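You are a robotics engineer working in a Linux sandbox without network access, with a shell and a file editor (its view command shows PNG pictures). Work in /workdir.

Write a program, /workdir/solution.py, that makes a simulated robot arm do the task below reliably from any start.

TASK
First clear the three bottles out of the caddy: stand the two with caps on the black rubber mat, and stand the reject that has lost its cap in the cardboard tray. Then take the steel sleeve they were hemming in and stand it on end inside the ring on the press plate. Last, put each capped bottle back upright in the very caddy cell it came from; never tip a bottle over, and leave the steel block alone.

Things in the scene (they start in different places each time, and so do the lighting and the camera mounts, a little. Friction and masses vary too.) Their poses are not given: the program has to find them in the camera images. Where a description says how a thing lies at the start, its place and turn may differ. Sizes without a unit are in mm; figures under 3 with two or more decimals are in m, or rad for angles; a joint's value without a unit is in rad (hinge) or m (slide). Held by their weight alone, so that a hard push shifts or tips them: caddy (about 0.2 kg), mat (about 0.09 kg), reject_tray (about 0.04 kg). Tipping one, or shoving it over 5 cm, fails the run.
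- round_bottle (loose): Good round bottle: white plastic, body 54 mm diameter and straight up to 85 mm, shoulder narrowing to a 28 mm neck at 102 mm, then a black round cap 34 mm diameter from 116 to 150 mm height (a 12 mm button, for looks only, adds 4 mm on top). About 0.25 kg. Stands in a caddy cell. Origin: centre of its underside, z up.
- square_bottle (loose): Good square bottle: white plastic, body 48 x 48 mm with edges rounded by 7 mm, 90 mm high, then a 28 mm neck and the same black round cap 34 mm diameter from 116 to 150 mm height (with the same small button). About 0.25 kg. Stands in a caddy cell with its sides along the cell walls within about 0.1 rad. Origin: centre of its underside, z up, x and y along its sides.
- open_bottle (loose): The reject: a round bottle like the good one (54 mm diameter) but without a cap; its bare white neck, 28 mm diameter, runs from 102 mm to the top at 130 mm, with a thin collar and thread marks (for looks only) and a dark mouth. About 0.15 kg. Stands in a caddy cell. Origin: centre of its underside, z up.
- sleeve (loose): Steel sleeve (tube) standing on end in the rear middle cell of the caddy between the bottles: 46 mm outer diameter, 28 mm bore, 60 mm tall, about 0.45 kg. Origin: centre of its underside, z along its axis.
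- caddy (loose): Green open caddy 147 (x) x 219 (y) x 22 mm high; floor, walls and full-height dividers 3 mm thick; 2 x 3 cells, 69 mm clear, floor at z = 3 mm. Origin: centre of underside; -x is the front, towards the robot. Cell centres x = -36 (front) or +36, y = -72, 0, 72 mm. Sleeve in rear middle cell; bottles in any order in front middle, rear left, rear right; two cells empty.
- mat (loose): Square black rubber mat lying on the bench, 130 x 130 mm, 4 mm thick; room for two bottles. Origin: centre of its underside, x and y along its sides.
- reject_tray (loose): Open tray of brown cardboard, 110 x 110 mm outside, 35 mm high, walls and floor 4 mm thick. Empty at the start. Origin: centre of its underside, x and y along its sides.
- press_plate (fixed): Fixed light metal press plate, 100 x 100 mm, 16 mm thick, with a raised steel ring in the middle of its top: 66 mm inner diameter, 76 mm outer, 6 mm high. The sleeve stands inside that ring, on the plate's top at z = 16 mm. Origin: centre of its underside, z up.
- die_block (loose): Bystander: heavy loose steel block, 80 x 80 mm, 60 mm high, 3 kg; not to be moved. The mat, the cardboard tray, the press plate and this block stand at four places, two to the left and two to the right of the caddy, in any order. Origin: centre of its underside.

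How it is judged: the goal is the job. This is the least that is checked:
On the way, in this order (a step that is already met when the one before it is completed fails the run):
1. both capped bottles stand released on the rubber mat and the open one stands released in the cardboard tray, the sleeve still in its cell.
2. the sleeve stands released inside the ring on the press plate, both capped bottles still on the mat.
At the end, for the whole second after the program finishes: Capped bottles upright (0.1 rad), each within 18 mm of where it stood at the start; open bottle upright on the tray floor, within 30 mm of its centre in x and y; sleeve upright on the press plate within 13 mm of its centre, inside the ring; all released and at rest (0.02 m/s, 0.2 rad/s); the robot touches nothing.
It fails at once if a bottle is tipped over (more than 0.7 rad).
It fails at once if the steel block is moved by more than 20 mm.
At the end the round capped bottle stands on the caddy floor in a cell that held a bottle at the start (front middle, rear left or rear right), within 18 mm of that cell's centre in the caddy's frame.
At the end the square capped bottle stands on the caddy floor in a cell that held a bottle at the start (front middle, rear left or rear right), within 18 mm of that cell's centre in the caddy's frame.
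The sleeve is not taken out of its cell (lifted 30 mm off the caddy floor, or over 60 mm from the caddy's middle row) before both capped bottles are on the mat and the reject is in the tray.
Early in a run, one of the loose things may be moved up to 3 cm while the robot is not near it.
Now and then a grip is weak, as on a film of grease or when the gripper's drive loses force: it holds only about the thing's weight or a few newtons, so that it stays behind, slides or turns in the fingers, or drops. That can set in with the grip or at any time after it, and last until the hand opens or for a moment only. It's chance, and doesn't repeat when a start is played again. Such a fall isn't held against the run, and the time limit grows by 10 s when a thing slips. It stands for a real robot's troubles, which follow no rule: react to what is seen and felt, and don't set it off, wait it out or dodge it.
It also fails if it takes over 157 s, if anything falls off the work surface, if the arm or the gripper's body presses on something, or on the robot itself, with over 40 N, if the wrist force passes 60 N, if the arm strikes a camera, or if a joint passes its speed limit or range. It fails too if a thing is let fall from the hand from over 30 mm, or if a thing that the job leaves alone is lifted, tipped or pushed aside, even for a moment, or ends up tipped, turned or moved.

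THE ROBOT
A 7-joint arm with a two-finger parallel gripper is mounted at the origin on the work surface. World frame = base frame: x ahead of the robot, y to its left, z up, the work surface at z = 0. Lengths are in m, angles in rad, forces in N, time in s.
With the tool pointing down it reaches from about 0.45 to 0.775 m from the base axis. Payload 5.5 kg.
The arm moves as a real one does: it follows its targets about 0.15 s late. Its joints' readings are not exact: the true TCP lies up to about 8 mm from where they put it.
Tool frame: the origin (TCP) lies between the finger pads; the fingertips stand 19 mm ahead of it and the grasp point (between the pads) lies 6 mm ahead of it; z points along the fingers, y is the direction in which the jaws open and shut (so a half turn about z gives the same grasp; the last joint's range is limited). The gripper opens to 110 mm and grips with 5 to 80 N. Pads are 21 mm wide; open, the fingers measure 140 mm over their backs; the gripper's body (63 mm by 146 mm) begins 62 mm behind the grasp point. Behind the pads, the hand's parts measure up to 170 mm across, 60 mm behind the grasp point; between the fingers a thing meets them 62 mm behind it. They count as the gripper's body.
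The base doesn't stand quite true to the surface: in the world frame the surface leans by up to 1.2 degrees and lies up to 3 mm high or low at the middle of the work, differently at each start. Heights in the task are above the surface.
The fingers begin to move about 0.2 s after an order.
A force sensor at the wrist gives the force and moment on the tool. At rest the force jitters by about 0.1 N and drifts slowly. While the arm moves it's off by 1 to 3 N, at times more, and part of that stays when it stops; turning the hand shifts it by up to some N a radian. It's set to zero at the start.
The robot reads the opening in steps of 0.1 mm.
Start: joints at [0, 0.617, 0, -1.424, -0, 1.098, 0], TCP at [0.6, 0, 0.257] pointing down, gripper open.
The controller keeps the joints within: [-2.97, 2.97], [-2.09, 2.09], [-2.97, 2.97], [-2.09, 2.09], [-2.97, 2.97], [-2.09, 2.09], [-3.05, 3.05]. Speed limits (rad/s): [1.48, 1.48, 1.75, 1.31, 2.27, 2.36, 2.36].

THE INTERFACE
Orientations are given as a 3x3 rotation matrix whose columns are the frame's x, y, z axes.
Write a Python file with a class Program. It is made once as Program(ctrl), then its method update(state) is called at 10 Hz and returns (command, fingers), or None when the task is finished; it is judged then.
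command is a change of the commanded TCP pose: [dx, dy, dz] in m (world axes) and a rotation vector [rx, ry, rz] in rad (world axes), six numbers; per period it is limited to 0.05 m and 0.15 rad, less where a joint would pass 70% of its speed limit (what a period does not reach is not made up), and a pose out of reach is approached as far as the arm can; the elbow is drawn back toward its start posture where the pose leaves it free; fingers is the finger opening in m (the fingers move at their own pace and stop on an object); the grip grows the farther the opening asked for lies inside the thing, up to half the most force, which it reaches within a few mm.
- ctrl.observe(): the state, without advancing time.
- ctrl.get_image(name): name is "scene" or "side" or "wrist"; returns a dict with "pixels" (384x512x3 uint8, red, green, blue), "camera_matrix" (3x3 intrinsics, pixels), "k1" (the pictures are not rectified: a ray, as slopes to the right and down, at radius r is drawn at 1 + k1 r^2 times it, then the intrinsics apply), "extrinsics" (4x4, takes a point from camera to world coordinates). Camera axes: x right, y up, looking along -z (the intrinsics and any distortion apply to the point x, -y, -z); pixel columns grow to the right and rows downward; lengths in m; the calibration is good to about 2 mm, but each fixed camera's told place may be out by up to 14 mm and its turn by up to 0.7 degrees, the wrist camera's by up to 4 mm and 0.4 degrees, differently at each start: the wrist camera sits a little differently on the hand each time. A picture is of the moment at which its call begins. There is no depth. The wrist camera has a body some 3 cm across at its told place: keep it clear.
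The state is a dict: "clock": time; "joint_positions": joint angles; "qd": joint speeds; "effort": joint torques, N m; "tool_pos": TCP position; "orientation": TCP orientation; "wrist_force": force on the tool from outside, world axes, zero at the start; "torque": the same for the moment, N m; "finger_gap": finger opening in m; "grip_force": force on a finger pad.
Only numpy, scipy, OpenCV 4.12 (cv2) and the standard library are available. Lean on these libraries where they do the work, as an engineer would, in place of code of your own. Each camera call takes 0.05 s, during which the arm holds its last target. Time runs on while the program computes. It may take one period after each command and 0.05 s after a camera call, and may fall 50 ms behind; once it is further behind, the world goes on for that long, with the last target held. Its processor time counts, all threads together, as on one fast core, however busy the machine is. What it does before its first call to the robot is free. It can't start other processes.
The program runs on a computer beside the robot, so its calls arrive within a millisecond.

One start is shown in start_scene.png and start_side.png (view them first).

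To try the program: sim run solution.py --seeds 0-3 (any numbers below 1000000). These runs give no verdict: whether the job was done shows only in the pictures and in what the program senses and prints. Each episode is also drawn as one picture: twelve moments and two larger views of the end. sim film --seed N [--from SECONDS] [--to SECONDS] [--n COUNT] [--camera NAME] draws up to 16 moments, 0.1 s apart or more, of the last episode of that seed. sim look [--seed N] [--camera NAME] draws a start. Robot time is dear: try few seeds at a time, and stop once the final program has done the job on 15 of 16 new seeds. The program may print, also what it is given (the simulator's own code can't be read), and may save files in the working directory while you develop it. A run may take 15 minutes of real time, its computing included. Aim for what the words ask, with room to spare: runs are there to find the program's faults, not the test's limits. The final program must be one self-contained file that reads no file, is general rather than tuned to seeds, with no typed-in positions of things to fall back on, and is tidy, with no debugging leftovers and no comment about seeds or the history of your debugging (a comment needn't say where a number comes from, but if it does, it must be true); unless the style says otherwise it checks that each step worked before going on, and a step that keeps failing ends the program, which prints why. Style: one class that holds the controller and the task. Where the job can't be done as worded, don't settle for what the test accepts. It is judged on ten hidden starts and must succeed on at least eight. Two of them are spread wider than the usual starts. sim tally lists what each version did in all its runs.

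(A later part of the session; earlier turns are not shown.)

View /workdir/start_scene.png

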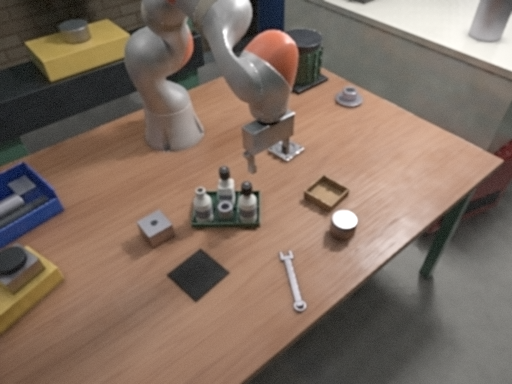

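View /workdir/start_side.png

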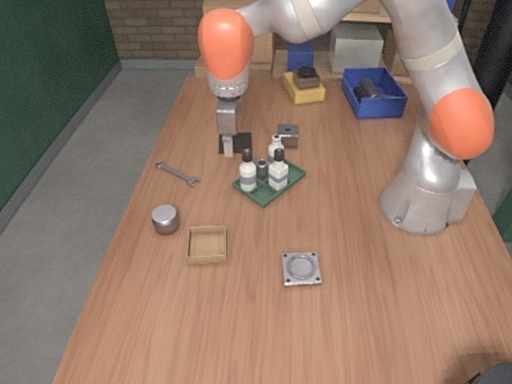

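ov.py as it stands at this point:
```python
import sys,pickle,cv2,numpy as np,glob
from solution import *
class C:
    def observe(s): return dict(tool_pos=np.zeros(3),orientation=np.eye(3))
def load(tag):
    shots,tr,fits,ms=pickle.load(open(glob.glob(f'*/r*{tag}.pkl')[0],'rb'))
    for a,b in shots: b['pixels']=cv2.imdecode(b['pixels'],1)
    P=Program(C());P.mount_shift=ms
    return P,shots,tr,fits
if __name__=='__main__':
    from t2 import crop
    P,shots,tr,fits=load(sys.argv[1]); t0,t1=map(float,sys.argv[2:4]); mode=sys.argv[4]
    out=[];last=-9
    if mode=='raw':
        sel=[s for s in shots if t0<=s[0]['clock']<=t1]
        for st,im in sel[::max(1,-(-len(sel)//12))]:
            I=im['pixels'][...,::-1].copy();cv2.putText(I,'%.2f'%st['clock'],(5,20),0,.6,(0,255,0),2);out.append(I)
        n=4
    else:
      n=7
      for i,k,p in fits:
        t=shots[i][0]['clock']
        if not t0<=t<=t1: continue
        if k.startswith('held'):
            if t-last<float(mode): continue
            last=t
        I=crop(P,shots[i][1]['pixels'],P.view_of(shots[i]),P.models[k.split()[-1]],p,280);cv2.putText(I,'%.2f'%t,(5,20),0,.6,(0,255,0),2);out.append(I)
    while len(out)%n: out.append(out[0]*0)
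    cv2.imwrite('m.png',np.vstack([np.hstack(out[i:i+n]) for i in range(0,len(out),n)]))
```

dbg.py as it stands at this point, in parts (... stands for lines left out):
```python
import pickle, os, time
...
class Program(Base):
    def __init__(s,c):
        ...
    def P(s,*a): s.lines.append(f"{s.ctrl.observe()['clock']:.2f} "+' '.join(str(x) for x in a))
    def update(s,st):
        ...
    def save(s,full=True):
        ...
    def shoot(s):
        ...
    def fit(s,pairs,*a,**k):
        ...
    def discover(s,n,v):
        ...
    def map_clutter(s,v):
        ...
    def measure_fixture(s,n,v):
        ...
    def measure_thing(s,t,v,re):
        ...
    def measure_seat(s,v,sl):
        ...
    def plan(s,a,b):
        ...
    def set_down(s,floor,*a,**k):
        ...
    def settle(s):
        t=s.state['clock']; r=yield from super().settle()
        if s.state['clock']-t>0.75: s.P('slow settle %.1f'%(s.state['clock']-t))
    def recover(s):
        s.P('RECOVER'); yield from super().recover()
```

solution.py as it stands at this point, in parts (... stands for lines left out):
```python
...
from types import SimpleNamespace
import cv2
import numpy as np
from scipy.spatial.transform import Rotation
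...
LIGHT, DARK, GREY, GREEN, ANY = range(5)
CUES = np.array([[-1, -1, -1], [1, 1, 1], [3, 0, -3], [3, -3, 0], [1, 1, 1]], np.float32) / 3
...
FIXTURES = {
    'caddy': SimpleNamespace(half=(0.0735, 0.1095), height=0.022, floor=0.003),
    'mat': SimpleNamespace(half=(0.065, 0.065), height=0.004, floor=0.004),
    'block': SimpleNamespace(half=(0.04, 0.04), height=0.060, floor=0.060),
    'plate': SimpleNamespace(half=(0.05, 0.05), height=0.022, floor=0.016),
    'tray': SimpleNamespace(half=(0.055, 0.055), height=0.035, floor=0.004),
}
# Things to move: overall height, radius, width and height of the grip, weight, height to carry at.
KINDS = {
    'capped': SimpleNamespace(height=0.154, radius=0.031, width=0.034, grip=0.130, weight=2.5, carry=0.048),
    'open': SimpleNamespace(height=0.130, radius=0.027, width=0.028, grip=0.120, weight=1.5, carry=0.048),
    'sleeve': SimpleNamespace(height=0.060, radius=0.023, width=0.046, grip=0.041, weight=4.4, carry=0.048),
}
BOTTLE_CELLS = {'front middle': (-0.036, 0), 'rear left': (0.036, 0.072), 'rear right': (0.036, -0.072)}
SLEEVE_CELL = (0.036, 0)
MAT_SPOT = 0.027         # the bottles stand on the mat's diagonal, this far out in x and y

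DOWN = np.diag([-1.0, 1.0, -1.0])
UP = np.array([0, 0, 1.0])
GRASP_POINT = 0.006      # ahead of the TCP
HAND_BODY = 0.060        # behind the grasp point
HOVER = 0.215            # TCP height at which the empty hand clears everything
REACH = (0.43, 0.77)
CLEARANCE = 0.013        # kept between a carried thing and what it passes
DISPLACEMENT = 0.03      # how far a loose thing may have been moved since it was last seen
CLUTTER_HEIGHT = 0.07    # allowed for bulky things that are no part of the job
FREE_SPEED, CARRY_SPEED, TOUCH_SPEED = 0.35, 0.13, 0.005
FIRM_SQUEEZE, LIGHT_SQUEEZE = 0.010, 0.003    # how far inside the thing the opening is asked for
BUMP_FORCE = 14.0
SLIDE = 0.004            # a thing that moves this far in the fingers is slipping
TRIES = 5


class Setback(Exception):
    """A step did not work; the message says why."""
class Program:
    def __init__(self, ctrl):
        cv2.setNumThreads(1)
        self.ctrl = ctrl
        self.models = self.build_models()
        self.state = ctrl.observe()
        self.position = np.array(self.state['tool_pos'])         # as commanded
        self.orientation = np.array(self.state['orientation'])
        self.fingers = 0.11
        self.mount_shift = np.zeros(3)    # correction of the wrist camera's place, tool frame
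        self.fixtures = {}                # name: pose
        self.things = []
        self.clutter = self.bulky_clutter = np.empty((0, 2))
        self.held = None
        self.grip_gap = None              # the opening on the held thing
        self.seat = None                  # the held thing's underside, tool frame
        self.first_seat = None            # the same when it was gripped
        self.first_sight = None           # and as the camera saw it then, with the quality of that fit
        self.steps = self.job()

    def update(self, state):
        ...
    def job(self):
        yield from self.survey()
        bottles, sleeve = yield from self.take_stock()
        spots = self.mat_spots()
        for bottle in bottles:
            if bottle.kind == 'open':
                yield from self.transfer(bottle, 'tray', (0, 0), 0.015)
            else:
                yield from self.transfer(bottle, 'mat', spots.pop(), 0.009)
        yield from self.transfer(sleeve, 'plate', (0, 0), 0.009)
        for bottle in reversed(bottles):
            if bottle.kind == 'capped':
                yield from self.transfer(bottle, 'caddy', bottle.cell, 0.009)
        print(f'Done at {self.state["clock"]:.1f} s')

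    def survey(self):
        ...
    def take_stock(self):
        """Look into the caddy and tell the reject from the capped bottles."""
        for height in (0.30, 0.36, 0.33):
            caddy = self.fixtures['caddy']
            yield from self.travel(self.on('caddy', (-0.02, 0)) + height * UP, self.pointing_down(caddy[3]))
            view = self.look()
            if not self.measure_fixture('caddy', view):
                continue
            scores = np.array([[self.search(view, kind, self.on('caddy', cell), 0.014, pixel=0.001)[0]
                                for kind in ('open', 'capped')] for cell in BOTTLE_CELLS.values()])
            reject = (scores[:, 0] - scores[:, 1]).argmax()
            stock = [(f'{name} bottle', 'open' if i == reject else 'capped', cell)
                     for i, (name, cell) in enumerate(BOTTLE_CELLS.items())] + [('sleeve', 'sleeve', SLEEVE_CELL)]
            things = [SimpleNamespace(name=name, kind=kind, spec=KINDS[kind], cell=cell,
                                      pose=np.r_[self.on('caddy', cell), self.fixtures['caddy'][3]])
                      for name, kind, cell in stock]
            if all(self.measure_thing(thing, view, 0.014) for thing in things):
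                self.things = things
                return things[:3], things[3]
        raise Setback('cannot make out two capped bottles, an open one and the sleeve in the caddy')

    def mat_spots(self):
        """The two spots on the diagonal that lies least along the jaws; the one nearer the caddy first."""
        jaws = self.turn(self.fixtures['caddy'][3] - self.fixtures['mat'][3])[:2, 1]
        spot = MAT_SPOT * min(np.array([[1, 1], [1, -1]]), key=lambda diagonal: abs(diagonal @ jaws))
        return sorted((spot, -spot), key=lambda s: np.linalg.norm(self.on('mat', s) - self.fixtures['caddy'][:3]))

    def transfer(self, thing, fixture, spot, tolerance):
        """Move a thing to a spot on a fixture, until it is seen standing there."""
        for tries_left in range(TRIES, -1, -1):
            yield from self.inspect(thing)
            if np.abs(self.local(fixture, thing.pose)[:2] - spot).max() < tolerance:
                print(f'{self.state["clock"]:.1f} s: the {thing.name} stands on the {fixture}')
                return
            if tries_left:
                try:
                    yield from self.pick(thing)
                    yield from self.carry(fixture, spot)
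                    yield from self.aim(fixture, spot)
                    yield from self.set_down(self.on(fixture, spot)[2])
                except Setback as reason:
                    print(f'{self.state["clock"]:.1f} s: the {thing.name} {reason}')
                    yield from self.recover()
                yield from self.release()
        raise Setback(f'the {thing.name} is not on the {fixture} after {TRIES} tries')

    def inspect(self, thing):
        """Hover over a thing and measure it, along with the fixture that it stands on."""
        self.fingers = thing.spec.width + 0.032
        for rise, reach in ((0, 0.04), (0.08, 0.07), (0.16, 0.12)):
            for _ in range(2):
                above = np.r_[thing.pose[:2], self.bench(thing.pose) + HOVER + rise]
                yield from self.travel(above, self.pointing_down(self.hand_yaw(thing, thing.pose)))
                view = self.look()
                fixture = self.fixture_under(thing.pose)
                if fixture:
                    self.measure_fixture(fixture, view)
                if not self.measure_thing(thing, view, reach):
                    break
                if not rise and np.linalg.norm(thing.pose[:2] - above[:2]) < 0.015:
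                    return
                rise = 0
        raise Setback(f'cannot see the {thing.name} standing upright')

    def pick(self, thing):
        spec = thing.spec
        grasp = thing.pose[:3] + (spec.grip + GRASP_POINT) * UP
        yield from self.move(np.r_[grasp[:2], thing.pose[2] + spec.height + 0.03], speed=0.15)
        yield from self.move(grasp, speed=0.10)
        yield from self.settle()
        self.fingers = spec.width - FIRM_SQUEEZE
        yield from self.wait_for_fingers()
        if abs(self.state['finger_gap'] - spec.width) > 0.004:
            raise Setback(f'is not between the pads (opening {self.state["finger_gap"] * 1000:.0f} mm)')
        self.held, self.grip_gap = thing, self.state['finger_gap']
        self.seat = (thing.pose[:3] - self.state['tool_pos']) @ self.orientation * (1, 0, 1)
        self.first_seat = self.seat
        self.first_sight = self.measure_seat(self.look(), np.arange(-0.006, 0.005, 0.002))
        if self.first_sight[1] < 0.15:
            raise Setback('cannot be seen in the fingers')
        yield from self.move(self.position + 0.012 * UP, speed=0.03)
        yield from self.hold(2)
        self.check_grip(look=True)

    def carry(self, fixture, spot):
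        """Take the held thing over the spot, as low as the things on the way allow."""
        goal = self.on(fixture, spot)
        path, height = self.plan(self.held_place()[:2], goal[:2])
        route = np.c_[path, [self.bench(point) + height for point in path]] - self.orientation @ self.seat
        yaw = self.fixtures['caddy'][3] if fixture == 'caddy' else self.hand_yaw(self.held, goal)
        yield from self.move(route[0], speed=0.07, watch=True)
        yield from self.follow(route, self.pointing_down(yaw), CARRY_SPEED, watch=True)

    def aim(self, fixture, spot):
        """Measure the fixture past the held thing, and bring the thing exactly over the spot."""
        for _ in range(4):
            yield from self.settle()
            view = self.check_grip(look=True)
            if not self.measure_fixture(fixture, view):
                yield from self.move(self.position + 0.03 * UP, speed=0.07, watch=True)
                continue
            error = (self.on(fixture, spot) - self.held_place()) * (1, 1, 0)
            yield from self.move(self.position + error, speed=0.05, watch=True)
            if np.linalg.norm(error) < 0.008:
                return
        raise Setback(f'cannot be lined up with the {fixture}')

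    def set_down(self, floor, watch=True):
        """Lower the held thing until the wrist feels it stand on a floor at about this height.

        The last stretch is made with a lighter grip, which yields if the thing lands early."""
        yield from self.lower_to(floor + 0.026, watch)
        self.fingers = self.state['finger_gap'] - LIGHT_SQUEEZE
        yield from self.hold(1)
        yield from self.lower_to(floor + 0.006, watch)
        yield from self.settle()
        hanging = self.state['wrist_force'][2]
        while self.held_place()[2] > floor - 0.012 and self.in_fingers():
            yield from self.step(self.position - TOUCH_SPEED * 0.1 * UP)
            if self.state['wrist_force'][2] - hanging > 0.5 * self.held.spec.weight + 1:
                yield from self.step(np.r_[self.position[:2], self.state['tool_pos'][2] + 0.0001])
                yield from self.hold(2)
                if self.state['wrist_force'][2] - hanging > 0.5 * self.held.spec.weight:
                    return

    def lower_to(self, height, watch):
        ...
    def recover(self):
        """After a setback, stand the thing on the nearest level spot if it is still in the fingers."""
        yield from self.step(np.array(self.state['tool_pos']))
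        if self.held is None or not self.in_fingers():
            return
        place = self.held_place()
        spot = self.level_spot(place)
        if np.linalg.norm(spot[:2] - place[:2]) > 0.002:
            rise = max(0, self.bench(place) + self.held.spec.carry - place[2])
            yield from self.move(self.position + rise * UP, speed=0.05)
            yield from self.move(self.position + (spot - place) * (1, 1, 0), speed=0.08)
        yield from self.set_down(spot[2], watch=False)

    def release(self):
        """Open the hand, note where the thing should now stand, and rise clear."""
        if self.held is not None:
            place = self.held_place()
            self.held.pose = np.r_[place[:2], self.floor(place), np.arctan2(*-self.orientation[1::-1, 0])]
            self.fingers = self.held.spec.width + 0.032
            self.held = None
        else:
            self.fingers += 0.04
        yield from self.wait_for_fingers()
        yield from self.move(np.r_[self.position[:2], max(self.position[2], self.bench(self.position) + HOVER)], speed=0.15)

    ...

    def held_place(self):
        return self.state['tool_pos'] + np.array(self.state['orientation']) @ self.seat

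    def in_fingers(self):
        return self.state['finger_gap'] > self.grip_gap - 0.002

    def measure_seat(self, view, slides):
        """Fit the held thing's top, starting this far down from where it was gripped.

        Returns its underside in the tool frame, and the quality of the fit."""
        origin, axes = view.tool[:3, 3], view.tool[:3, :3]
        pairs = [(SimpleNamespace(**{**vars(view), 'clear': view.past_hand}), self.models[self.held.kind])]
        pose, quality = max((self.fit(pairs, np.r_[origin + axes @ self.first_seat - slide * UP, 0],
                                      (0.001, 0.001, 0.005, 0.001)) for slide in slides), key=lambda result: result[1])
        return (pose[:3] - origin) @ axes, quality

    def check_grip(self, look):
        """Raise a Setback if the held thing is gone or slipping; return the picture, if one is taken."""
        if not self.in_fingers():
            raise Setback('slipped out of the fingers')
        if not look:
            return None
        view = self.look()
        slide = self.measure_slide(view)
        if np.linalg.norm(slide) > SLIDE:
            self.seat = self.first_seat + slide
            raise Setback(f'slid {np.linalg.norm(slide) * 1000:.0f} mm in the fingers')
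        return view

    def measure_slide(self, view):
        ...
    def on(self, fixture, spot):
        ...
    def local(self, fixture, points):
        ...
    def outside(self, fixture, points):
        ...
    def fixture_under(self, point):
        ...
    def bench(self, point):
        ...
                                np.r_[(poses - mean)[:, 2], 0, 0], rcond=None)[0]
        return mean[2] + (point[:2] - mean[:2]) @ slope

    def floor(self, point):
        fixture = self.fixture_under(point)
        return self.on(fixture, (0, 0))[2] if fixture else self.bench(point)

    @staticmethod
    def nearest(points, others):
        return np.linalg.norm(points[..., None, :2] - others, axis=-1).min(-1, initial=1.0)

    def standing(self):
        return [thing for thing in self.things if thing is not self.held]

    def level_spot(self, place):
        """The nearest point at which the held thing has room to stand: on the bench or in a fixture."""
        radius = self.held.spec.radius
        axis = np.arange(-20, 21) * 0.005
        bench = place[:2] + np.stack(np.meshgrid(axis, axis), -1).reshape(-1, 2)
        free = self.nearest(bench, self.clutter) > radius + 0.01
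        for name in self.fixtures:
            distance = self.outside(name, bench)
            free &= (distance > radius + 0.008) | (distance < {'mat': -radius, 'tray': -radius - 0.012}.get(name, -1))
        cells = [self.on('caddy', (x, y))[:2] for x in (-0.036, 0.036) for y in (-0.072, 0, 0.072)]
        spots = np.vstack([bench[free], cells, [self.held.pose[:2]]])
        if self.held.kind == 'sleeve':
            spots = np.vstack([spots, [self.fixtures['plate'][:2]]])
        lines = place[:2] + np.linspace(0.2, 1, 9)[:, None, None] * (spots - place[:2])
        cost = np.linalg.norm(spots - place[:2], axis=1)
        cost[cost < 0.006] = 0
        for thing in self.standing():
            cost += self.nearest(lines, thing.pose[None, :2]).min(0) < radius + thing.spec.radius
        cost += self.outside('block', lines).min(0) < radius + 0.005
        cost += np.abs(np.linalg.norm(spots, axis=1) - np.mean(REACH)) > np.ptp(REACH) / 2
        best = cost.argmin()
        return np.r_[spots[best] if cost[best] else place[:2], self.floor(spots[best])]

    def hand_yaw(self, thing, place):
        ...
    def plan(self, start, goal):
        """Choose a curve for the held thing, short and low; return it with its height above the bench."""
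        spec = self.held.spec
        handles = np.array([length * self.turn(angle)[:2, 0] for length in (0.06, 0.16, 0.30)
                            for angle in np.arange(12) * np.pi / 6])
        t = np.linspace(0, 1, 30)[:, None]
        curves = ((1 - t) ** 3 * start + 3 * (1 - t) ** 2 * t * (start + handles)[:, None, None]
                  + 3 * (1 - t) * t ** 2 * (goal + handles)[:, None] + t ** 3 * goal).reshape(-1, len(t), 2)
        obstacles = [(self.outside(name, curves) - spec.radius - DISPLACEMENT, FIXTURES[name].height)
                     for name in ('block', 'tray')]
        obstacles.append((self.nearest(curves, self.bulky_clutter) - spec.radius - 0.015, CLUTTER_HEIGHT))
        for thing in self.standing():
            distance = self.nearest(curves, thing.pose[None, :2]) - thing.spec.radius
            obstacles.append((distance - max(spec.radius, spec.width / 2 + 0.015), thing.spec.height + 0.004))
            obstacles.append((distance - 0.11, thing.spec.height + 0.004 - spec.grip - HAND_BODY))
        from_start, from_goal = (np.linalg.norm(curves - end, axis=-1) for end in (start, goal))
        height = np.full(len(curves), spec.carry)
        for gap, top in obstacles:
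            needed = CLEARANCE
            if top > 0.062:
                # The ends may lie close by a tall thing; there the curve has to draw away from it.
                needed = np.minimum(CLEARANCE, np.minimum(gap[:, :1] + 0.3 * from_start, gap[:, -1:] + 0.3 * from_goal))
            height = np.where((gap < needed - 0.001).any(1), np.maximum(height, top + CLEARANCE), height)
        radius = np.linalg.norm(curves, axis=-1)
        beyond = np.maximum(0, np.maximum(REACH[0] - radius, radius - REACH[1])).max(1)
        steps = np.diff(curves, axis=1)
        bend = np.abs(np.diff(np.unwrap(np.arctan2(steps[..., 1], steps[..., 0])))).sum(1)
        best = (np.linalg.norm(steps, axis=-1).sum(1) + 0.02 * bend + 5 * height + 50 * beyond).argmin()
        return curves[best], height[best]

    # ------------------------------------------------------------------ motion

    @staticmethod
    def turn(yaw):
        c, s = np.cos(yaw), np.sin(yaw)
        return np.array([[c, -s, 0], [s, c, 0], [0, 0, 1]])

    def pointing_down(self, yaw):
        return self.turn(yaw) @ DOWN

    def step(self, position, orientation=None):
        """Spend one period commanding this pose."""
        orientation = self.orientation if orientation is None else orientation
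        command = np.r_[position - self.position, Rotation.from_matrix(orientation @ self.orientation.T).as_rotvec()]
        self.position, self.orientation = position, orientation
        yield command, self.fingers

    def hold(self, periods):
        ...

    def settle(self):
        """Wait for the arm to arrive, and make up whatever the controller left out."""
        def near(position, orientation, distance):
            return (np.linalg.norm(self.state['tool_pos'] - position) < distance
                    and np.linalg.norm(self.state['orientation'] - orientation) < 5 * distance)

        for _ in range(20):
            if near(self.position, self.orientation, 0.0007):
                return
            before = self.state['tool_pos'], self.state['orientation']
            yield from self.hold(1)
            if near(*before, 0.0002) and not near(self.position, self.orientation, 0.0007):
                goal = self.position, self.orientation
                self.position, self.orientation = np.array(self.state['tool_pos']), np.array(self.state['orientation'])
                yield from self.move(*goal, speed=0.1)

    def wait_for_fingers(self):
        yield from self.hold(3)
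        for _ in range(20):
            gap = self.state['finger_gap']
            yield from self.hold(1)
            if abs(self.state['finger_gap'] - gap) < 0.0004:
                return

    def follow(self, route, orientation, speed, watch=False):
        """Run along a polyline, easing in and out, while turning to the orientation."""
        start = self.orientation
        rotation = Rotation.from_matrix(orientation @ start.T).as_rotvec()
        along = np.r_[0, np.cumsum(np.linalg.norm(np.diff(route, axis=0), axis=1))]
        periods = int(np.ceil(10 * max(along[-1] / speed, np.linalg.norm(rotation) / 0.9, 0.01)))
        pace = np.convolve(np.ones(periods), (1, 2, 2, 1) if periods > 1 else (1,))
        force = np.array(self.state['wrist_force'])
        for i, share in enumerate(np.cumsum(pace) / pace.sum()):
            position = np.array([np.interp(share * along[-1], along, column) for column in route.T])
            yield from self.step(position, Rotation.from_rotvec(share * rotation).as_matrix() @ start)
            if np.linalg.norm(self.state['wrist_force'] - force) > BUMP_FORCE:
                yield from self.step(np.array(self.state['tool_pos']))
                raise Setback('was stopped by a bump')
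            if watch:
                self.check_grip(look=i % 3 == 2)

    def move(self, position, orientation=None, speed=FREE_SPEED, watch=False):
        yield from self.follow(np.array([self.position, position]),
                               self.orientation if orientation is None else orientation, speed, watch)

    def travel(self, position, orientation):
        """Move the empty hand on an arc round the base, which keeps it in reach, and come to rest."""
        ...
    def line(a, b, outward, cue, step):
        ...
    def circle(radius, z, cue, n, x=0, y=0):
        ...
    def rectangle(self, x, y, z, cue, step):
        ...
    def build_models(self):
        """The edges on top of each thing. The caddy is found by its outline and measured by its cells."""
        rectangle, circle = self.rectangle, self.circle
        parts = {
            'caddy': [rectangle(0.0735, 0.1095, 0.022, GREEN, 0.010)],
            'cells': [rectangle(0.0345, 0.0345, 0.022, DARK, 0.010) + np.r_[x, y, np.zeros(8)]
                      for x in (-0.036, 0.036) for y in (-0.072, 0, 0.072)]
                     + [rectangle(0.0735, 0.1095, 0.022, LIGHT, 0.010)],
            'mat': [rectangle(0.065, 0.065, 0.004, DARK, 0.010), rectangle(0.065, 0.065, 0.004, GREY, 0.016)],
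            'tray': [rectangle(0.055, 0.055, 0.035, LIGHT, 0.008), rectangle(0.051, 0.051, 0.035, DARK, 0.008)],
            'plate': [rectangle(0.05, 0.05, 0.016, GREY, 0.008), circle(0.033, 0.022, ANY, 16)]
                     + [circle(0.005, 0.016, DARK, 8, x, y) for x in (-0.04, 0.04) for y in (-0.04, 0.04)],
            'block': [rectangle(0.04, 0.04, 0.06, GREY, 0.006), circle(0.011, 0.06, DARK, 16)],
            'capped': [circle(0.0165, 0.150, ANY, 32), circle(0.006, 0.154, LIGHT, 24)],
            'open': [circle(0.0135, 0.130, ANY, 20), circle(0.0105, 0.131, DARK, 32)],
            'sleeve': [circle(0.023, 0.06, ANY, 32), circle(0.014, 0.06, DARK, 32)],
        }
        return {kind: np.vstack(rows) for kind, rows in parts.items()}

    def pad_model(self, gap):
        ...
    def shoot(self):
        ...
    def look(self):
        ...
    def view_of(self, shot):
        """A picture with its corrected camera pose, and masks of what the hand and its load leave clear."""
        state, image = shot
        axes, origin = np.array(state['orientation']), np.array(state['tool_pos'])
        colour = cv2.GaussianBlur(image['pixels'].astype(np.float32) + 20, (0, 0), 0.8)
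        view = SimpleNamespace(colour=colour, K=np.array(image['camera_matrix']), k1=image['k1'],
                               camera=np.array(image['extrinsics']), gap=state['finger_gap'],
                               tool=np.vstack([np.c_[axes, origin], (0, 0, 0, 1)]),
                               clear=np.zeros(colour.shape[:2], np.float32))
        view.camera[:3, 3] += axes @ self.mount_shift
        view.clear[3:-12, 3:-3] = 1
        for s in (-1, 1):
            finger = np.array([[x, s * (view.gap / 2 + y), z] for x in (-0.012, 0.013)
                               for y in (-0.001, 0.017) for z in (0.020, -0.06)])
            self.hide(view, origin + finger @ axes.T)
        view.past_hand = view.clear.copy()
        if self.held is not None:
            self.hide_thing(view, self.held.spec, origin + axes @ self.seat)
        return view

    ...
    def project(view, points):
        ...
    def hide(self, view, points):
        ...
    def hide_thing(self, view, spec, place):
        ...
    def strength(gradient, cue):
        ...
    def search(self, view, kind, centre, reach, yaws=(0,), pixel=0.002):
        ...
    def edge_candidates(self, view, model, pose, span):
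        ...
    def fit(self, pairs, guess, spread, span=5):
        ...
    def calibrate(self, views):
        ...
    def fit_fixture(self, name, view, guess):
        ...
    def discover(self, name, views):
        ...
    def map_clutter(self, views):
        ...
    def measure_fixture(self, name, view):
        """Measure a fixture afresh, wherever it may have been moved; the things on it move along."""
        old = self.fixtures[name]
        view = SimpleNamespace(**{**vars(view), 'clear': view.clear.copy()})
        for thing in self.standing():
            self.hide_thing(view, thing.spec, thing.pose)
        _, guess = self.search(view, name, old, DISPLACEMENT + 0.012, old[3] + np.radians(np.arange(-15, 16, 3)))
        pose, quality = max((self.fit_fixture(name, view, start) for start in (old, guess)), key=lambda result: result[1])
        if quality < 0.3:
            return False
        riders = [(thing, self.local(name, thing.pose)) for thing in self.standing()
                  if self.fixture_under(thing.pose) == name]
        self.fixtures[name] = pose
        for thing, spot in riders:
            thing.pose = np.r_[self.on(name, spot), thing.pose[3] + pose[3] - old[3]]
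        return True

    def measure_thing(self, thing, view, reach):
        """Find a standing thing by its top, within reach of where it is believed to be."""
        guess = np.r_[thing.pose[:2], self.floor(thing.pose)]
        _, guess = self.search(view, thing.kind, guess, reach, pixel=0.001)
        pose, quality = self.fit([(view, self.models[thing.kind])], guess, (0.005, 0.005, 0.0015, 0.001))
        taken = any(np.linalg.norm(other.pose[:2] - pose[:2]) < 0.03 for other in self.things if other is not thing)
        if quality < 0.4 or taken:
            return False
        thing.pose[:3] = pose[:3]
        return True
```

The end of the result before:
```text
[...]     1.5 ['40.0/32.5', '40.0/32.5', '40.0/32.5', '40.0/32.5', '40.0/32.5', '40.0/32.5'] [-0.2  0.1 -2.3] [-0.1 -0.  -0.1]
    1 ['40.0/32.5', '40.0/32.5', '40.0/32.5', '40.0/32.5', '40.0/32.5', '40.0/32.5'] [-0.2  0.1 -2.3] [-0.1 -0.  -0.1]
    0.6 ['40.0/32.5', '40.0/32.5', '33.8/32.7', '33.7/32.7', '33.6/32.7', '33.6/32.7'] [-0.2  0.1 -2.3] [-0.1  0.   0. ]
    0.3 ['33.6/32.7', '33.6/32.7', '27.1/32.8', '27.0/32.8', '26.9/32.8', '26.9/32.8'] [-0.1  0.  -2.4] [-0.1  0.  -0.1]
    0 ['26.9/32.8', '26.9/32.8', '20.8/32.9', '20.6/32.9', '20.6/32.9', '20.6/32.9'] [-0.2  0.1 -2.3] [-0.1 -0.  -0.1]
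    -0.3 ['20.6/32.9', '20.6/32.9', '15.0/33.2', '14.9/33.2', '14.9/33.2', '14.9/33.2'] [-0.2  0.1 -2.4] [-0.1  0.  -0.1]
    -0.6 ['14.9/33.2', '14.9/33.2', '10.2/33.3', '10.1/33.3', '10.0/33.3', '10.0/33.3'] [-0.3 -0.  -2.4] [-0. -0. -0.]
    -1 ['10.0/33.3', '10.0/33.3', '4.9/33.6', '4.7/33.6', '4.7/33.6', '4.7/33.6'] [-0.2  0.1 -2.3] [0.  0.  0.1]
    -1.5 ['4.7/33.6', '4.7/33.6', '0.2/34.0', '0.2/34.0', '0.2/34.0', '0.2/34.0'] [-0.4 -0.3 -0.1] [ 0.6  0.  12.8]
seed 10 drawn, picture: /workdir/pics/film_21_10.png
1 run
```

```bash
cd /workdir; python3 - <<'E'
import glob,re,numpy as np
for f in sorted(glob.glob('*/r*.txt')):
    print(f)
    Z={}
    for l in open(f):
        if ' fixture ' in l or ' thing ' in l:
            d=np.array(re.search(r' d \[(.*?)\]',l).group(1).split(),float)
            if np.hypot(*d[:2])>4.5 or abs(d[2])>4: print('   ',l.strip())
E
grep -E "fixture|touch|discover" data/r*411.378.txt | cut -c1-120
```

```text
data/r1799218239.270.txt
    8.97 thing rear right bottle capped True 0.57 [ 574.8 -185.7    4.  -117.5] d [-4.8 -0.9  0.4  0. ] caddy [ 31.3 -73.4]
    18.18 fixture mat True [0.24, 0.53] [615.3 249.9   3.8 156.6] d [-20.4   1.6  -1.9  -8.7]
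    66.28 fixture plate True [0.49, 0.49] [ 640.5 -308.8    2.6   57.1] d [-0.1  0.4 -5.  -8.2]
data/r1799218243.102.txt
data/r1799218244.362.txt
data/r1799218245.233.txt
data/r1799218402.204.txt
    34.93 fixture mat True [0.02, 0.56] [431.2 272.9   7.6  51.1] d [10.4 13.7  2.7  2.1]
    66.45 fixture plate True [0.54, 0.53] [ 559.3 -360.2    1.9 -146.8] d [-1.4 -0.6 -4.6 -3.6]
    99.60 fixture caddy True [0.61, 0.61] [ 535.8 -108.1    1.7 -385.3] d [ 0.3  1.3 -4.2 -0.3]
data/r1799218411.378.txt
    34.42 fixture mat True [0.02, 0.53] [315.  415.8   4.2 152.8] d [-15.6  19.6   1.5  -4.7]
    68.75 fixture plate True [0.49, 0.48] [598.5 333.3  -1.2  -7.9] d [-2.1 -3.2 -5.1  1.9]
old/r1799217751.225.txt
    79.17 fixture plate True [0.41, 0.41] [ 465.6 -262.8    1.8  110.2] d [ 1.   1.9 -4.3 -0.9]
old/r1799217981.976.txt
    69.57 fixture plate True [0.54, 0.54] [ 596.9 -382.1   -4.7   -4.3] d [-0.1  1.7 -6.1 -2.1]
old/r1799217981.996.txt
    9.01 thing front middle bottle capped True 0.59 [ 512.8 -107.8    2.  -117.5] d [-3.7 -2.9 -1.5  0. ] caddy [-39.4  -3.3]
    9.01 thing rear right bottle capped True 0.58 [ 574.7 -185.9    3.4 -117.5] d [-4.9 -1.1 -0.1  0. ] caddy [ 31.2 -73.7]
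    18.48 fixture mat True [0.25, 0.54] [615.3 250.    3.8 155.6] d [-20.4   1.7  -1.9  -9.7]
old/r1799217982.747.txt
    17.40 fixture mat True [0.03, 0.54] [371.  276.2   5.2   2.8] d [-9.7 18.1  0.4 -0.2]
old/r1799217983.832.txt
6.65 discover caddy True 0.42 [ 537.4   32.4    2.7 -130.6] mount [0.5 3.1 0.3]
6.76 discover mat True 0.58 [330.6 396.3   2.8 157.5] mount [0.5 3.1 0.3]
6.84 discover block True 0.81 [ 436.7 -296.4    4.   -70.9] mount [0.5 3.1 0.3]
6.97 discover plate True 0.76 [600.6 336.5   3.9  -9.8] mount [0.5 3.1 0.3]
7.08 discover tray True 0.64 [ 602.8 -339.3    7.8  170.3] mount [0.5 3.1 0.3]
8.93 fixture caddy True [0.38, 0.38] [ 535.9   30.5    2.5 -132.6] d [-1.4 -1.8 -0.2 -2. ]
9.88 fixture caddy True [0.5, 0.5] [ 535.5   31.1    2.8 -130.6] d [-0.4  0.6  0.2  2. ]
18.49 fixture tray True [0.68, 0.68] [ 599.9 -340.2    5.5  170.3] d [-2.9 -1.  -2.3 -0. ]
22.19 touch err -0.5 Fz [-1.9 -2.5 -2.3 -1.8 -1.9 -2.  -2.  -2.   8.1 11.5  3.5  1.3]
23.94 fixture tray True [0.7, 0.7] [ 600.  -340.5    5.6  168.6] d [ 0.1 -0.2  0.1 -1.7]
25.89 fixture caddy True [0.58, 0.59] [ 535.5   31.9    2.1 -130.8] d [-0.   0.7 -0.7 -0.1]
34.42 fixture mat True [0.02, 0.53] [315.  415.8   4.2 152.8] d [-15.6  19.6   1.5  -4.7]
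35.62 fixture mat True [0.57, 0.56] [314.7 416.3   3.6 155.5] d [-0.3  0.5 -0.6  2.7]
39.12 touch err -0.3 Fz [-3.  -3.  -2.9 -3.1 -3.  -3.1 -3.  -3.1  1.7 10.2  2.  -0.5]
40.77 fixture mat True [0.55, 0.55] [314.9 416.1   3.2 155.5] d [ 0.2 -0.2 -0.4  0. ]
43.12 fixture caddy True [0.54, 0.54] [ 534.9   29.9    1.7 -133.6] d [-0.6 -1.9 -0.4 -2.9]
52.62 fixture mat True [0.57, 0.57] [315.9 415.    4.4 155.3] d [ 1.  -1.2  1.2 -0.2]
56.83 touch err -3.5 Fz [-2.4 -2.5 -2.5 -2.5 -2.5 -2.7 -2.5 -2.7 12.  17.4  5.5  2.3]
58.58 fixture mat True [0.53, 0.53] [316.  415.1   4.  151.4] d [ 0.1  0.1 -0.5 -3.9]
60.52 fixture caddy True [0.65, 0.65] [ 535.4   31.1    2.1 -132.4] d [0.5 1.1 0.4 1.2]
68.75 fixture plate True [0.49, 0.48] [598.5 333.3  -1.2  -7.9] d [-2.1 -3.2 -5.1  1.9]
71.80 touch err 1.1 Fz [-4.8 -4.8 -5.  -5.1 -4.7 -4.4 -4.3 -4.5  2.5  6.8  1.2 -0.7]
74.05 fixture plate True [0.66, 0.66] [599.4 333.5  -1.4 -10.1] d [ 0.9  0.3 -0.2 -2.1]
75.50 fixture mat True [0.55, 0.55] [316.1 414.9   4.6 153.4] d [ 0.1 -0.2  0.7  2. ]
84.58 fixture caddy True [0.51, 0.51] [ 534.7   30.     1.3 -133.8] d [-0.7 -1.  -0.8 -1.3]
87.28 touch err 4.3 Fz [-2.1 -2.5 -2.4 -2.7 -2.2 -2.5 -2.5 -2.6  6.  11.4  2.6  0.3]
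88.93 fixture caddy True [0.54, 0.55] [ 534.9   29.8    1.5 -133.9] d [ 0.2 -0.3  0.3 -0.2]
91.28 fixture mat True [0.57, 0.57] [315.  416.3   3.5 157.5] d [-1.1  1.4 -1.2  4.1]
100.04 fixture caddy True [0.64, 0.64] [ 535.    31.8    0.9 -132.5] d [ 0.1  2.1 -0.7  1.4]
103.34 touch err 1.3 Fz [-3.2 -2.9 -3.1 -3.1 -3.  -2.9 -2.9 -3.   7.  13.   3.8  1.5]
105.09 fixture caddy True [0.56, 0.56] [ 535.5   31.7    1.9 -130.8] d [ 0.5 -0.2  1.1  1.7]
```

```bash
cd /workdir; python3 - <<'E'
s=open('solution.py').read()
def rep(a,b):
    global s
    assert s.count(a)==1,a
    s=s.replace(a,b)
def between(a,b,new):
    global s
    i=s.index(a); j=s.index(b,i); s=s[:i]+new+s[j:]
between("FIRM_SQUEEZE, LIGHT","BUMP_FORCE","""OPENING = 0.032          # the open fingers are this much wider than the thing
SQUEEZE = 0.010          # and are asked to close this far inside it
LIGHT_GRIP = 13.0
DRIVE_STIFFNESS = 42e3   # grip force per m that the opening asked for lies inside the opening read
""")
rep("spec.width - FIRM_SQUEEZE","spec.width - SQUEEZE")
rep("(0, 0), 0.015)","(0, 0), 0.018)")
rep("bottle.cell, 0.009)","bottle.cell, 0.010)")
rep("spec=KINDS[kind], cell=cell,\n","spec=KINDS[kind], cell=cell, felt=0.0,\n")
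between("    def transfer","    def pick",'''    def transfer(self, thing, fixture, spot, tolerance):
        """Move a thing to a spot on a fixture, until it is seen standing there."""
        for tries_left in range(TRIES, -1, -1):
            yield from self.inspect(thing)
            if np.linalg.norm(self.local(fixture, thing.pose) - spot) < tolerance:
                print(f'{self.state["clock"]:.1f} s: the {thing.name} is in place ({fixture})')
                return
            if tries_left:
                try:
                    yield from self.pick(thing)
                    yield from self.carry(fixture, spot)
                    yield from self.aim(fixture, spot)
                    yield from self.set_down(self.on(fixture, spot)[2])
                except Setback as reason:
                    print(f'{self.state["clock"]:.1f} s: the {thing.name} {reason}')
                    yield from self.recover(self.on(fixture, spot))
                yield from self.release(thing)
        raise Setback(f'the {thing.name} is not in place ({fixture}) after {TRIES} tries')

    def inspect(self, thing):
        """Hover over a thing and measure it, along with the fixture that it stands on.

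        If it is not where it should be, look from higher up and farther round."""
        self.fingers = thing.spec.width + OPENING
        rises = [0, 0.07, 0.14]
        rise = rises.pop(0)
        for _ in range(6):
            above = np.r_[thing.pose[:2], self.bench(thing.pose) + HOVER + rise]
            yield from self.travel(above, self.pointing_down(self.hand_yaw(thing, thing.pose)))
            view = self.look()
            fixture = self.fixture_under(thing.pose)
            if fixture:
                self.measure_fixture(fixture, view)
            if self.measure_thing(thing, view, 0.045 + 0.6 * rise):
                if rise == 0 and np.linalg.norm(thing.pose[:2] - above[:2]) < 0.012:
                    return
                rise = 0
            elif rises:
                rise = rises.pop(0)
            else:
                break
        raise Setback(f'cannot see the {thing.name} standing upright')

''')
between("    def pick","    def carry",'''    def pick(self, thing):
        """Grip the thing below, and lift it a little to see that it comes along."""
        spec = thing.spec
        grasp = thing.pose[:3] + (spec.grip + GRASP_POINT) * UP
        yield from self.move(np.r_[grasp[:2], thing.pose[2] + spec.height + 0.03], speed=0.15)
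        yield from self.move(grasp, speed=0.10)
        yield from self.settle()
        self.fingers = spec.width - SQUEEZE
        yield from self.wait_for_fingers()
        if abs(self.state['finger_gap'] - spec.width) > 0.004:
            raise Setback(f'is not between the pads (opening {self.state["finger_gap"] * 1000:.0f} mm)')
        self.held, self.grip_gap, thing.felt = thing, self.state['finger_gap'], 0.0
        # The jaws centre the thing along the tool's y.
        self.seat = self.first_seat = (thing.pose[:3] - self.state['tool_pos']) @ self.orientation * (1, 0, 1)
        self.last_held_at = self.held_place()
        self.first_sight = self.measure_seat(self.look(), np.arange(-0.004, 0.005, 0.002))
        yield from self.move(self.position + 0.012 * UP, speed=0.03)
        yield from self.hold(2)
        self.check_grip(look=True)

''')
between("    def set_down","    def measure_seat",'''    def set_down(self, floor, margin=0.007, watch=True):
        """Lower the held thing until the wrist feels it stand on a floor within margin of this height.

        The last stretch is made with a light grip, which yields if the thing lands early."""
        yield from self.lower_to(floor + 0.026, watch)
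        yield from self.ease_grip()
        yield from self.lower_to(floor + margin, watch)
        yield from self.settle()
        touching = self.state['wrist_force'][2] + 0.5 * self.held.spec.weight + 1
        while self.held_place()[2] > floor - margin - 0.005:
            self.check_grip(look=False)
            yield from self.step(self.position - TOUCH_SPEED * PERIOD * UP)
            if self.state['wrist_force'][2] > touching:
                yield from self.step(np.r_[self.position[:2], self.state['tool_pos'][2]])
                if self.state['wrist_force'][2] > touching:
                    self.held.felt = self.held_place()[2] - floor
                    return
        # A weak grip lets the thing slide back up before the wrist feels much; the inspection will tell.
        print(f'{self.state["clock"]:.1f} s: the {self.held.name} went down without a firm touch')

    def lower_to(self, height, watch):
        drop = (self.position + self.orientation @ self.seat)[2] - height
        if drop > 0:
            yield from self.move(self.position - drop * UP, speed=0.06, watch=watch)

    def ease_grip(self):
        if self.state['grip_force'] > LIGHT_GRIP:
            self.fingers = self.state['finger_gap'] - LIGHT_GRIP / DRIVE_STIFFNESS
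            yield from self.hold(3)
            self.fingers += 1.4 * max(0, self.state['grip_force'] - LIGHT_GRIP) / DRIVE_STIFFNESS

    def recover(self, destination):
        """After a setback, stand the thing on the nearest level spot if it is still in the fingers."""
        for attempt in range(3):
            if self.held is None or not self.in_fingers():
                return
            self.fingers = self.held.spec.width - SQUEEZE
            yield from self.hold(2)
            self.seat = self.first_seat + self.measure_slide(self.look())
            place = self.held_place()
            cells = [self.on('caddy', (x, y)) for x in (-0.036, 0.036) for y in (-0.072, 0, 0.072)]
            spot = self.level_spot(place, [] if attempt else [self.held.pose[:3], destination, *cells])
            shift = (spot - place) * (1, 1, 0)
            try:
                if shift.any():
                    rise = max(0, self.bench(place) + self.held.spec.carry - place[2])
                    yield from self.move(self.position + rise * UP, speed=0.05, watch=False)
                    yield from self.move(self.position + shift, speed=0.08, watch=False)
                if self.held_place()[2] > spot[2] + 0.003:
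                    yield from self.set_down(spot[2], margin=0.012, watch=False)
                return
            except Setback as reason:
                print(f'{self.state["clock"]:.1f} s: the {self.held.name} {reason}')
        raise Setback(f'cannot set the {self.held.name} down')

    def release(self, thing):
        """Open the hand, note where the thing should now stand, and rise clear."""
        if self.held is not None:
            place, self.held = self.last_held_at, None
            thing.pose = np.r_[place[:2], self.floor(place), self.yaw_of(self.orientation)]
        self.fingers = thing.spec.width + OPENING
        yield from self.wait_for_fingers()
        clear = max(self.position[2], self.bench(self.position) + HOVER)
        yield from self.move(np.r_[self.position[:2], clear], speed=0.15)

    # ------------------------------------------------------------------ the held thing

    def held_place(self):
        return self.state['tool_pos'] + np.array(self.state['orientation']) @ self.seat

    def in_fingers(self):
        return self.state['finger_gap'] > self.grip_gap - 0.002 and self.state['grip_force'] > 0.1

''')
rep("self.models[self.held.kind])]","self.models[self.held.spec.held_model])]")
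rep("""        if not self.in_fingers():
            raise Setback('slipped out of the fingers')
        if not look:""","""        if not self.in_fingers():
            raise Setback('slipped out of the fingers')
        self.last_held_at = self.held_place()
        if not look:""")
rep("            self.seat = self.first_seat + slide\n","")
rep("""            if watch:
                self.check_grip(look=i % 3 == 2)""","""            if self.held is not None:
                self.check_grip(look=watch and i % 3 == 2)""")
s=s.replace("speed=0.07, watch=True)","speed=0.07)").replace("CARRY_SPEED, watch=True)","CARRY_SPEED)").replace("speed=0.05, watch=True)","speed=0.05)")
s=s.replace("speed, watch=False):","speed, watch=True):").replace("FREE_SPEED, watch=False):","FREE_SPEED, watch=True):")
rep("yield from self.move(*goal, speed=0.1)","yield from self.move(*goal, speed=0.1, watch=False)")
rep("self.models[self.held.spec.held_model])]","self.models[kind])]")
rep("""        pairs = [(SimpleNamespace(**{**vars(view), 'clear': view.past_hand})""","""        kind = 'held sleeve' if self.held.kind == 'sleeve' else self.held.kind
        pairs = [(SimpleNamespace(**{**vars(view), 'clear': view.past_hand})""")
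rep("""circle(0.014, 0.06, DARK, 32)],
""","""circle(0.014, 0.06, DARK, 32)],
            # In the hand's shade the bore may be lighter than the rim.
            'held sleeve': [circle(0.023, 0.06, ANY, 32), circle(0.014, 0.06, ANY, 32)],
""")
rep("""        self.grip_gap = None  ""","""        self.last_held_at = None          # where its underside was when it was last felt in the fingers
        self.grip_gap = None  """)
between("    def level_spot","    def plan",'''    def level_spot(self, place, berths):
        """The nearest place with room for the held thing: on the open bench, or one of the berths given."""
        radius = self.held.spec.radius
        axis = np.arange(-30, 31) * 0.005
        bench = place[:2] + np.stack(np.meshgrid(axis, axis), -1).reshape(-1, 2)
        free = self.nearest(bench, self.clutter) > radius + 0.01
        for name in self.fixtures:
            free &= self.outside(name, bench) > radius + 0.01 + (0 if name in ('caddy', 'plate') else DISPLACEMENT)
        spots = np.vstack([bench[free], *(berth[:2] for berth in berths), np.empty((0, 2))])
        if not len(spots):
            raise Setback(f'there is no room to set the {self.held.name} down')
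        lines = place[:2] + np.linspace(0.2, 1, 9)[:, None, None] * (spots - place[:2])
        distance = np.linalg.norm(spots - place[:2], axis=1)
        faults = (self.outside('block', lines).min(0) < radius + 0.005).astype(int)
        faults += np.abs(np.linalg.norm(spots, axis=1) - np.mean(REACH)) > np.ptp(REACH) / 2 + 0.01
        for thing in self.standing():
            faults += self.nearest(lines, thing.pose[None, :2]).min(0) < radius + thing.spec.radius - 0.002
        best = (distance + faults).argmin()
        return np.r_[spots[best] if distance[best] > 0.005 else place[:2], self.floor(spots[best])]

    def hand_yaw(self, thing, place):
        """Bottles keep their turn in the hand. At the low sleeve, the hand is turned clear of its neighbours."""
        if thing.kind != 'sleeve':
            return thing.pose[3]
        fingers = np.array([[0, -0.05, 0], [0, 0.05, 0]])
        body_and_camera = np.array([[0, -0.055, 0], [0, 0, 0], [0, 0.055, 0], [0.05, 0.02, 0], [0.085, 0.02, 0]])
        bottles = np.array([other.pose[:2] for other in self.things if other is not thing])
        radial = np.arctan2(place[1], place[0])

        def room(offset):
            turn = self.turn(radial + offset)
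            gaps = [self.outside(name, place[:3] + fingers @ turn.T).min() - 0.01 for name in ('block', 'tray')]
            gaps.append(self.nearest(place[:3] + body_and_camera @ turn.T, bottles).min() - 0.06)
            return min(*gaps, 0.03) - 0.002 * abs(offset)

        return radial + max(np.linspace(-1.6, 1.6, 17), key=room)

''')
between("        obstacles = [(self.outside","        radius = np.linalg.norm(curves",'''        from_start, from_goal = (np.linalg.norm(curves - end, axis=-1) for end in (start, goal))

        def hemming(gap):
            """An end of the curve may lie close by a tall thing; there it is enough to draw away from it."""
            allowed = np.minimum(gap[:, :1] + 0.3 * from_start, gap[:, -1:] + 0.3 * from_goal) - 0.001
            return gap < np.minimum(CLEARANCE, allowed)

        obstacles = [(self.outside(name, curves) < spec.radius + DISPLACEMENT + CLEARANCE, FIXTURES[name].height)
                     for name in ('block', 'tray')]
        obstacles.append((hemming(self.nearest(curves, self.bulky_clutter) - spec.radius - 0.015), CLUTTER_HEIGHT))
        for thing in self.standing():
            gap = self.nearest(curves, thing.pose[None, :2]) - thing.spec.radius
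            top = thing.spec.height + FIXTURES['mat'].floor
            obstacles.append((hemming(gap - max(spec.radius, spec.width / 2 + FINGER)), top))
            obstacles.append((gap < HAND_RADIUS, top - spec.grip - HAND_BODY))
        height = np.full(len(curves), CARRY_HEIGHT)
        for met, top in obstacles:
            height = np.where(met.any(1), np.maximum(height, top + CLEARANCE), height)
''')
s=s.replace("self.held.spec.carry","CARRY_HEIGHT").replace(", carry=0.048)",")").replace(", weight, height to carry at.",", weight.")
rep("HOVER = 0.215","HAND_RADIUS = 0.12       # sweep of the hand's body and camera, with room to spare\nFINGER = 0.015           # thickness\nCARRY_HEIGHT = 0.048     # of a carried thing's underside, unless something higher is in the way\nHOVER = 0.215")
rep("DOWN = np.diag","PERIOD = 0.1\nDOWN = np.diag")
rep('''    def step(self''','''    @staticmethod
    def yaw_of(orientation):
        return np.arctan2(-orientation[1, 0], -orientation[0, 0])

    def step(self''')
between("        for _ in range(20):\n            if near(","    def wait_for_fingers",'''        for corrections_left in (2, 1, 0):
            for _ in range(15):
                if near(self.position, self.orientation, 0.0007):
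                    return
                before = self.state['tool_pos'], self.state['orientation']
                yield from self.hold(1)
                if near(*before, 0.0002) and not near(self.position, self.orientation, 0.0007):
                    break
            goal = self.position, self.orientation
            self.position, self.orientation = np.array(self.state['tool_pos']), np.array(self.state['orientation'])
            if corrections_left:
                yield from self.move(*goal, speed=0.1, watch=False)

''')
rep("""        along = np.r_[0""","""        sweep = self.yaw_of(orientation) - self.yaw_of(start)
        if abs(sweep) > 3:    # the short way round would run the last joint into its limit
            rotation = sweep * UP
        along = np.r_[0""")
rep("np.ceil(10 * max(along[-1] / speed, np.linalg.norm(rotation) / 0.9, 0.01))","np.ceil(max(along[-1] / speed, np.linalg.norm(rotation) / TURN_SPEED, 0.01) / PERIOD)")
rep("FREE_SPEED, CARRY_SPEED, TOUCH_SPEED = 0.35, 0.13, 0.005","FREE_SPEED, CARRY_SPEED, TOUCH_SPEED, TURN_SPEED = 0.35, 0.13, 0.005, 0.9")
rep('''easing in and out, while turning to the orientation."""''','''easing in and out, while turning to the orientation.

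        A held thing is felt for all the way, and if watch is set, also looked at."""''')
between("        guess = np.r_[thing.pose[:2], self.floor","        thing.pose[:3] = pose",'''        view = SimpleNamespace(**{**vars(view), 'clear': view.clear.copy()})
        for other in self.things:
            if other is not thing:
                top = self.circle(other.spec.width / 2, other.spec.height, ANY, 12)[:, :3]
                self.hide(view, other.pose[:3] + top)
        guess = np.r_[thing.pose[:2], self.floor(thing.pose) + thing.felt]
        _, guess = self.search(view, thing.kind, guess, reach, pixel=0.001)
        guess[2] = self.floor(guess) + thing.felt
        pose, quality = self.fit([(view, self.models[thing.kind])], guess, (0.005, 0.005, 0.0015, 0.001), 8)
        if quality < 0.35:
            return False
''')
rep('''within reach of where it is believed to be."""''','''within reach of where it is believed to be.

        Its height is taken from its floor, corrected by what was felt when it was set down."""''')
open('solution.py','w').write(s)
d=open('dbg.py').read()
d=d.replace("def recover(s):","def recover(s,d):").replace("super().recover()","super().recover(d)").replace("'Fz',","'grip %.0f'%s.state['grip_force'],'Fz',")
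d+='''    def level_spot(s,p,b):
        r=super().level_spot(p,b); s.P('RECOVER spot',p*1000,r*1000); return r
'''
open('dbg.py','w').write(d)
E
cat > t4.py <<'E'
# offline stress of the survey: gain, tint, noise
from ov import *
import copy
rng=np.random.default_rng(0)
class Q(Program):
    def search(s,v,k,*a,**kw):
        r=super().search(v,k,*a,**kw); s.sc.setdefault(k,[]).append(r); return r
    def fit_fixture(s,*a):
        r=super().fit_fixture(*a); s.q=r[1]; return r
for f in sorted(glob.glob('*/r*.pkl')):
    try: P,shots,tr,fits=load(f.split('/r')[1][:-4])
    except Exception as e: continue
    ref=None
    for name,g,n in (('plain',1,0),('dark',np.array([.4,.42,.5]),3),('bright',np.array([1.6,1.5,1.3]),3)):
        q=Q(C());q.mount_shift=P.mount_shift;q.sc={}
        V=[q.view_of((a,{**b,'pixels':(b['pixels']*g+n*rng.normal(size=b['pixels'].shape)).clip(0,255)})) for a,b in shots[:4]]
        o=''
        for k in FIXTURES:
            ok=q.discover(k,V); best=max(q.sc[k],key=lambda r:r[0])
            false=max([r[0] for r in q.sc[k] if np.linalg.norm(r[1][:2]-best[1][:2])>.05]+[0])
            o+=' %s%s %.2f/%.2f q%.2f'%(k,'' if ok else ' FAIL',best[0],false,q.q)
            if ref and ok and np.linalg.norm(ref[k][:2]-q.fixtures[k][:2])>.005: o+=' WRONG'
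        ref=ref or q.fixtures
        print(f[-11:-4],name,o)
E
python3 t4.py
```

```text
239.270 plain  caddy 0.81/0.44 q0.51 mat 0.91/0.38 q0.51 block 0.92/0.37 q0.73 plate 0.89/0.27 q0.78 tray 0.74/0.24 q0.78
239.270 dark  caddy 0.76/0.29 q0.49 mat 0.86/0.35 q0.55 block 0.90/0.38 q0.64 plate 0.87/0.27 q0.70 tray 0.70/0.23 q0.75
239.270 bright  caddy 0.83/0.45 q0.52 mat 0.92/0.39 q0.53 block 0.92/0.43 q0.75 plate 0.90/0.27 q0.76 tray 0.74/0.25 q0.76
243.102 plain  caddy 0.79/0.31 q0.51 mat 0.95/0.40 q0.54 block 0.95/0.38 q0.78 plate 0.90/0.37 q0.71 tray 0.67/0.27 q0.80
243.102 dark  caddy 0.73/0.30 q0.49 mat 0.91/0.38 q0.58 block 0.93/0.38 q0.71 plate 0.88/0.32 q0.66 tray 0.62/0.27 q0.76
243.102 bright  caddy 0.80/0.33 q0.52 mat 0.96/0.41 q0.59 block 0.96/0.40 q0.75 plate 0.90/0.39 q0.70 tray 0.68/0.27 q0.81
244.362 plain  caddy 0.79/0.28 q0.46 mat 0.95/0.36 q0.60 block 0.95/0.40 q0.82 plate 0.88/0.54 q0.78 tray 0.67/0.32 q0.68
244.362 dark  caddy 0.74/0.27 q0.43 mat 0.91/0.35 q0.65 block 0.94/0.38 q0.71 plate 0.86/0.47 q0.71 tray 0.65/0.32 q0.66
244.362 bright  caddy 0.80/0.28 q0.46 mat 0.95/0.37 q0.63 block 0.95/0.40 q0.80 plate 0.88/0.55 q0.79 tray 0.67/0.32 q0.65
245.233 plain  caddy 0.76/0.34 q0.41 mat 0.94/0.41 q0.58 block 0.95/0.45 q0.81 plate 0.91/0.31 q0.74 tray 0.67/0.25 q0.76
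245.233 dark  caddy 0.70/0.33 q0.39 mat 0.90/0.41 q0.60 block 0.94/0.45 q0.75 plate 0.89/0.31 q0.69 tray 0.62/0.24 q0.72
245.233 bright  caddy 0.78/0.36 q0.41 mat 0.95/0.43 q0.62 block 0.97/0.49 q0.80 plate 0.91/0.32 q0.72 tray 0.67/0.25 q0.76
402.204 plain  caddy 0.83/0.45 q0.52 mat 0.94/0.36 q0.64 block 0.95/0.37 q0.83 plate 0.84/0.45 q0.80 tray 0.73/0.25 q0.75
402.204 dark  caddy 0.78/0.44 q0.49 mat 0.91/0.32 q0.66 block 0.94/0.34 q0.74 plate 0.82/0.41 q0.75 tray 0.70/0.25 q0.72
402.204 bright  caddy 0.83/0.47 q0.53 mat 0.95/0.36 q0.66 block 0.97/0.53 q0.85 plate 0.84/0.52 q0.80 tray 0.70/0.26 q0.71
411.378 plain  caddy 0.71/0.27 q0.42 mat 0.89/0.37 q0.58 block 0.92/0.39 q0.81 plate 0.91/0.41 q0.76 tray 0.74/0.32 q0.64
411.378 dark  caddy 0.63/0.26 q0.38 mat 0.84/0.35 q0.59 block 0.91/0.41 q0.66 plate 0.89/0.37 q0.66 tray 0.71/0.31 q0.61
411.378 bright  caddy 0.77/0.31 q0.42 mat 0.90/0.38 q0.62 block 0.95/0.53 q0.80 plate 0.92/0.44 q0.77 tray 0.72/0.32 q0.62
981.976 plain  caddy 0.79/0.32 q0.51 mat 0.93/0.46 q0.57 block 0.95/0.37 q0.79 plate 0.90/0.46 q0.79 tray 0.67/0.28 q0.70
981.976 dark  caddy 0.74/0.31 q0.47 mat 0.88/0.43 q0.60 block 0.93/0.39 q0.63 plate 0.88/0.41 q0.72 tray 0.65/0.27 q0.68
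981.976 bright  caddy 0.82/0.34 q0.51 mat 0.94/0.47 q0.60 block 0.95/0.40 q0.78 plate 0.90/0.50 q0.77 tray 0.66/0.28 q0.64
982.747 plain  caddy 0.77/0.36 q0.40 mat 0.91/0.42 q0.56 block 0.92/0.37 q0.75 plate 0.87/0.36 q0.69 tray 0.66/0.24 q0.56
982.747 dark  caddy 0.70/0.36 q0.38 mat 0.86/0.40 q0.57 block 0.91/0.39 q0.67 plate 0.85/0.36 q0.62 tray 0.64/0.24 q0.54
982.747 bright  caddy 0.78/0.38 q0.44 mat 0.92/0.42 q0.58 block 0.94/0.49 q0.77 plate 0.88/0.36 q0.68 tray 0.65/0.24 q0.55
983.832 plain  caddy 0.84/0.33 q0.47 mat 0.95/0.35 q0.59 block 0.94/0.36 q0.79 plate 0.90/0.48 q0.80 tray 0.71/0.28 q0.79
983.832 dark  caddy 0.80/0.32 q0.45 mat 0.92/0.33 q0.60 block 0.92/0.34 q0.68 plate 0.87/0.41 q0.75 tray 0.69/0.27 q0.75
983.832 bright  caddy 0.85/0.35 q0.48 mat 0.95/0.34 q0.62 block 0.94/0.46 q0.81 plate 0.91/0.51 q0.81 tray 0.69/0.28 q0.75
```

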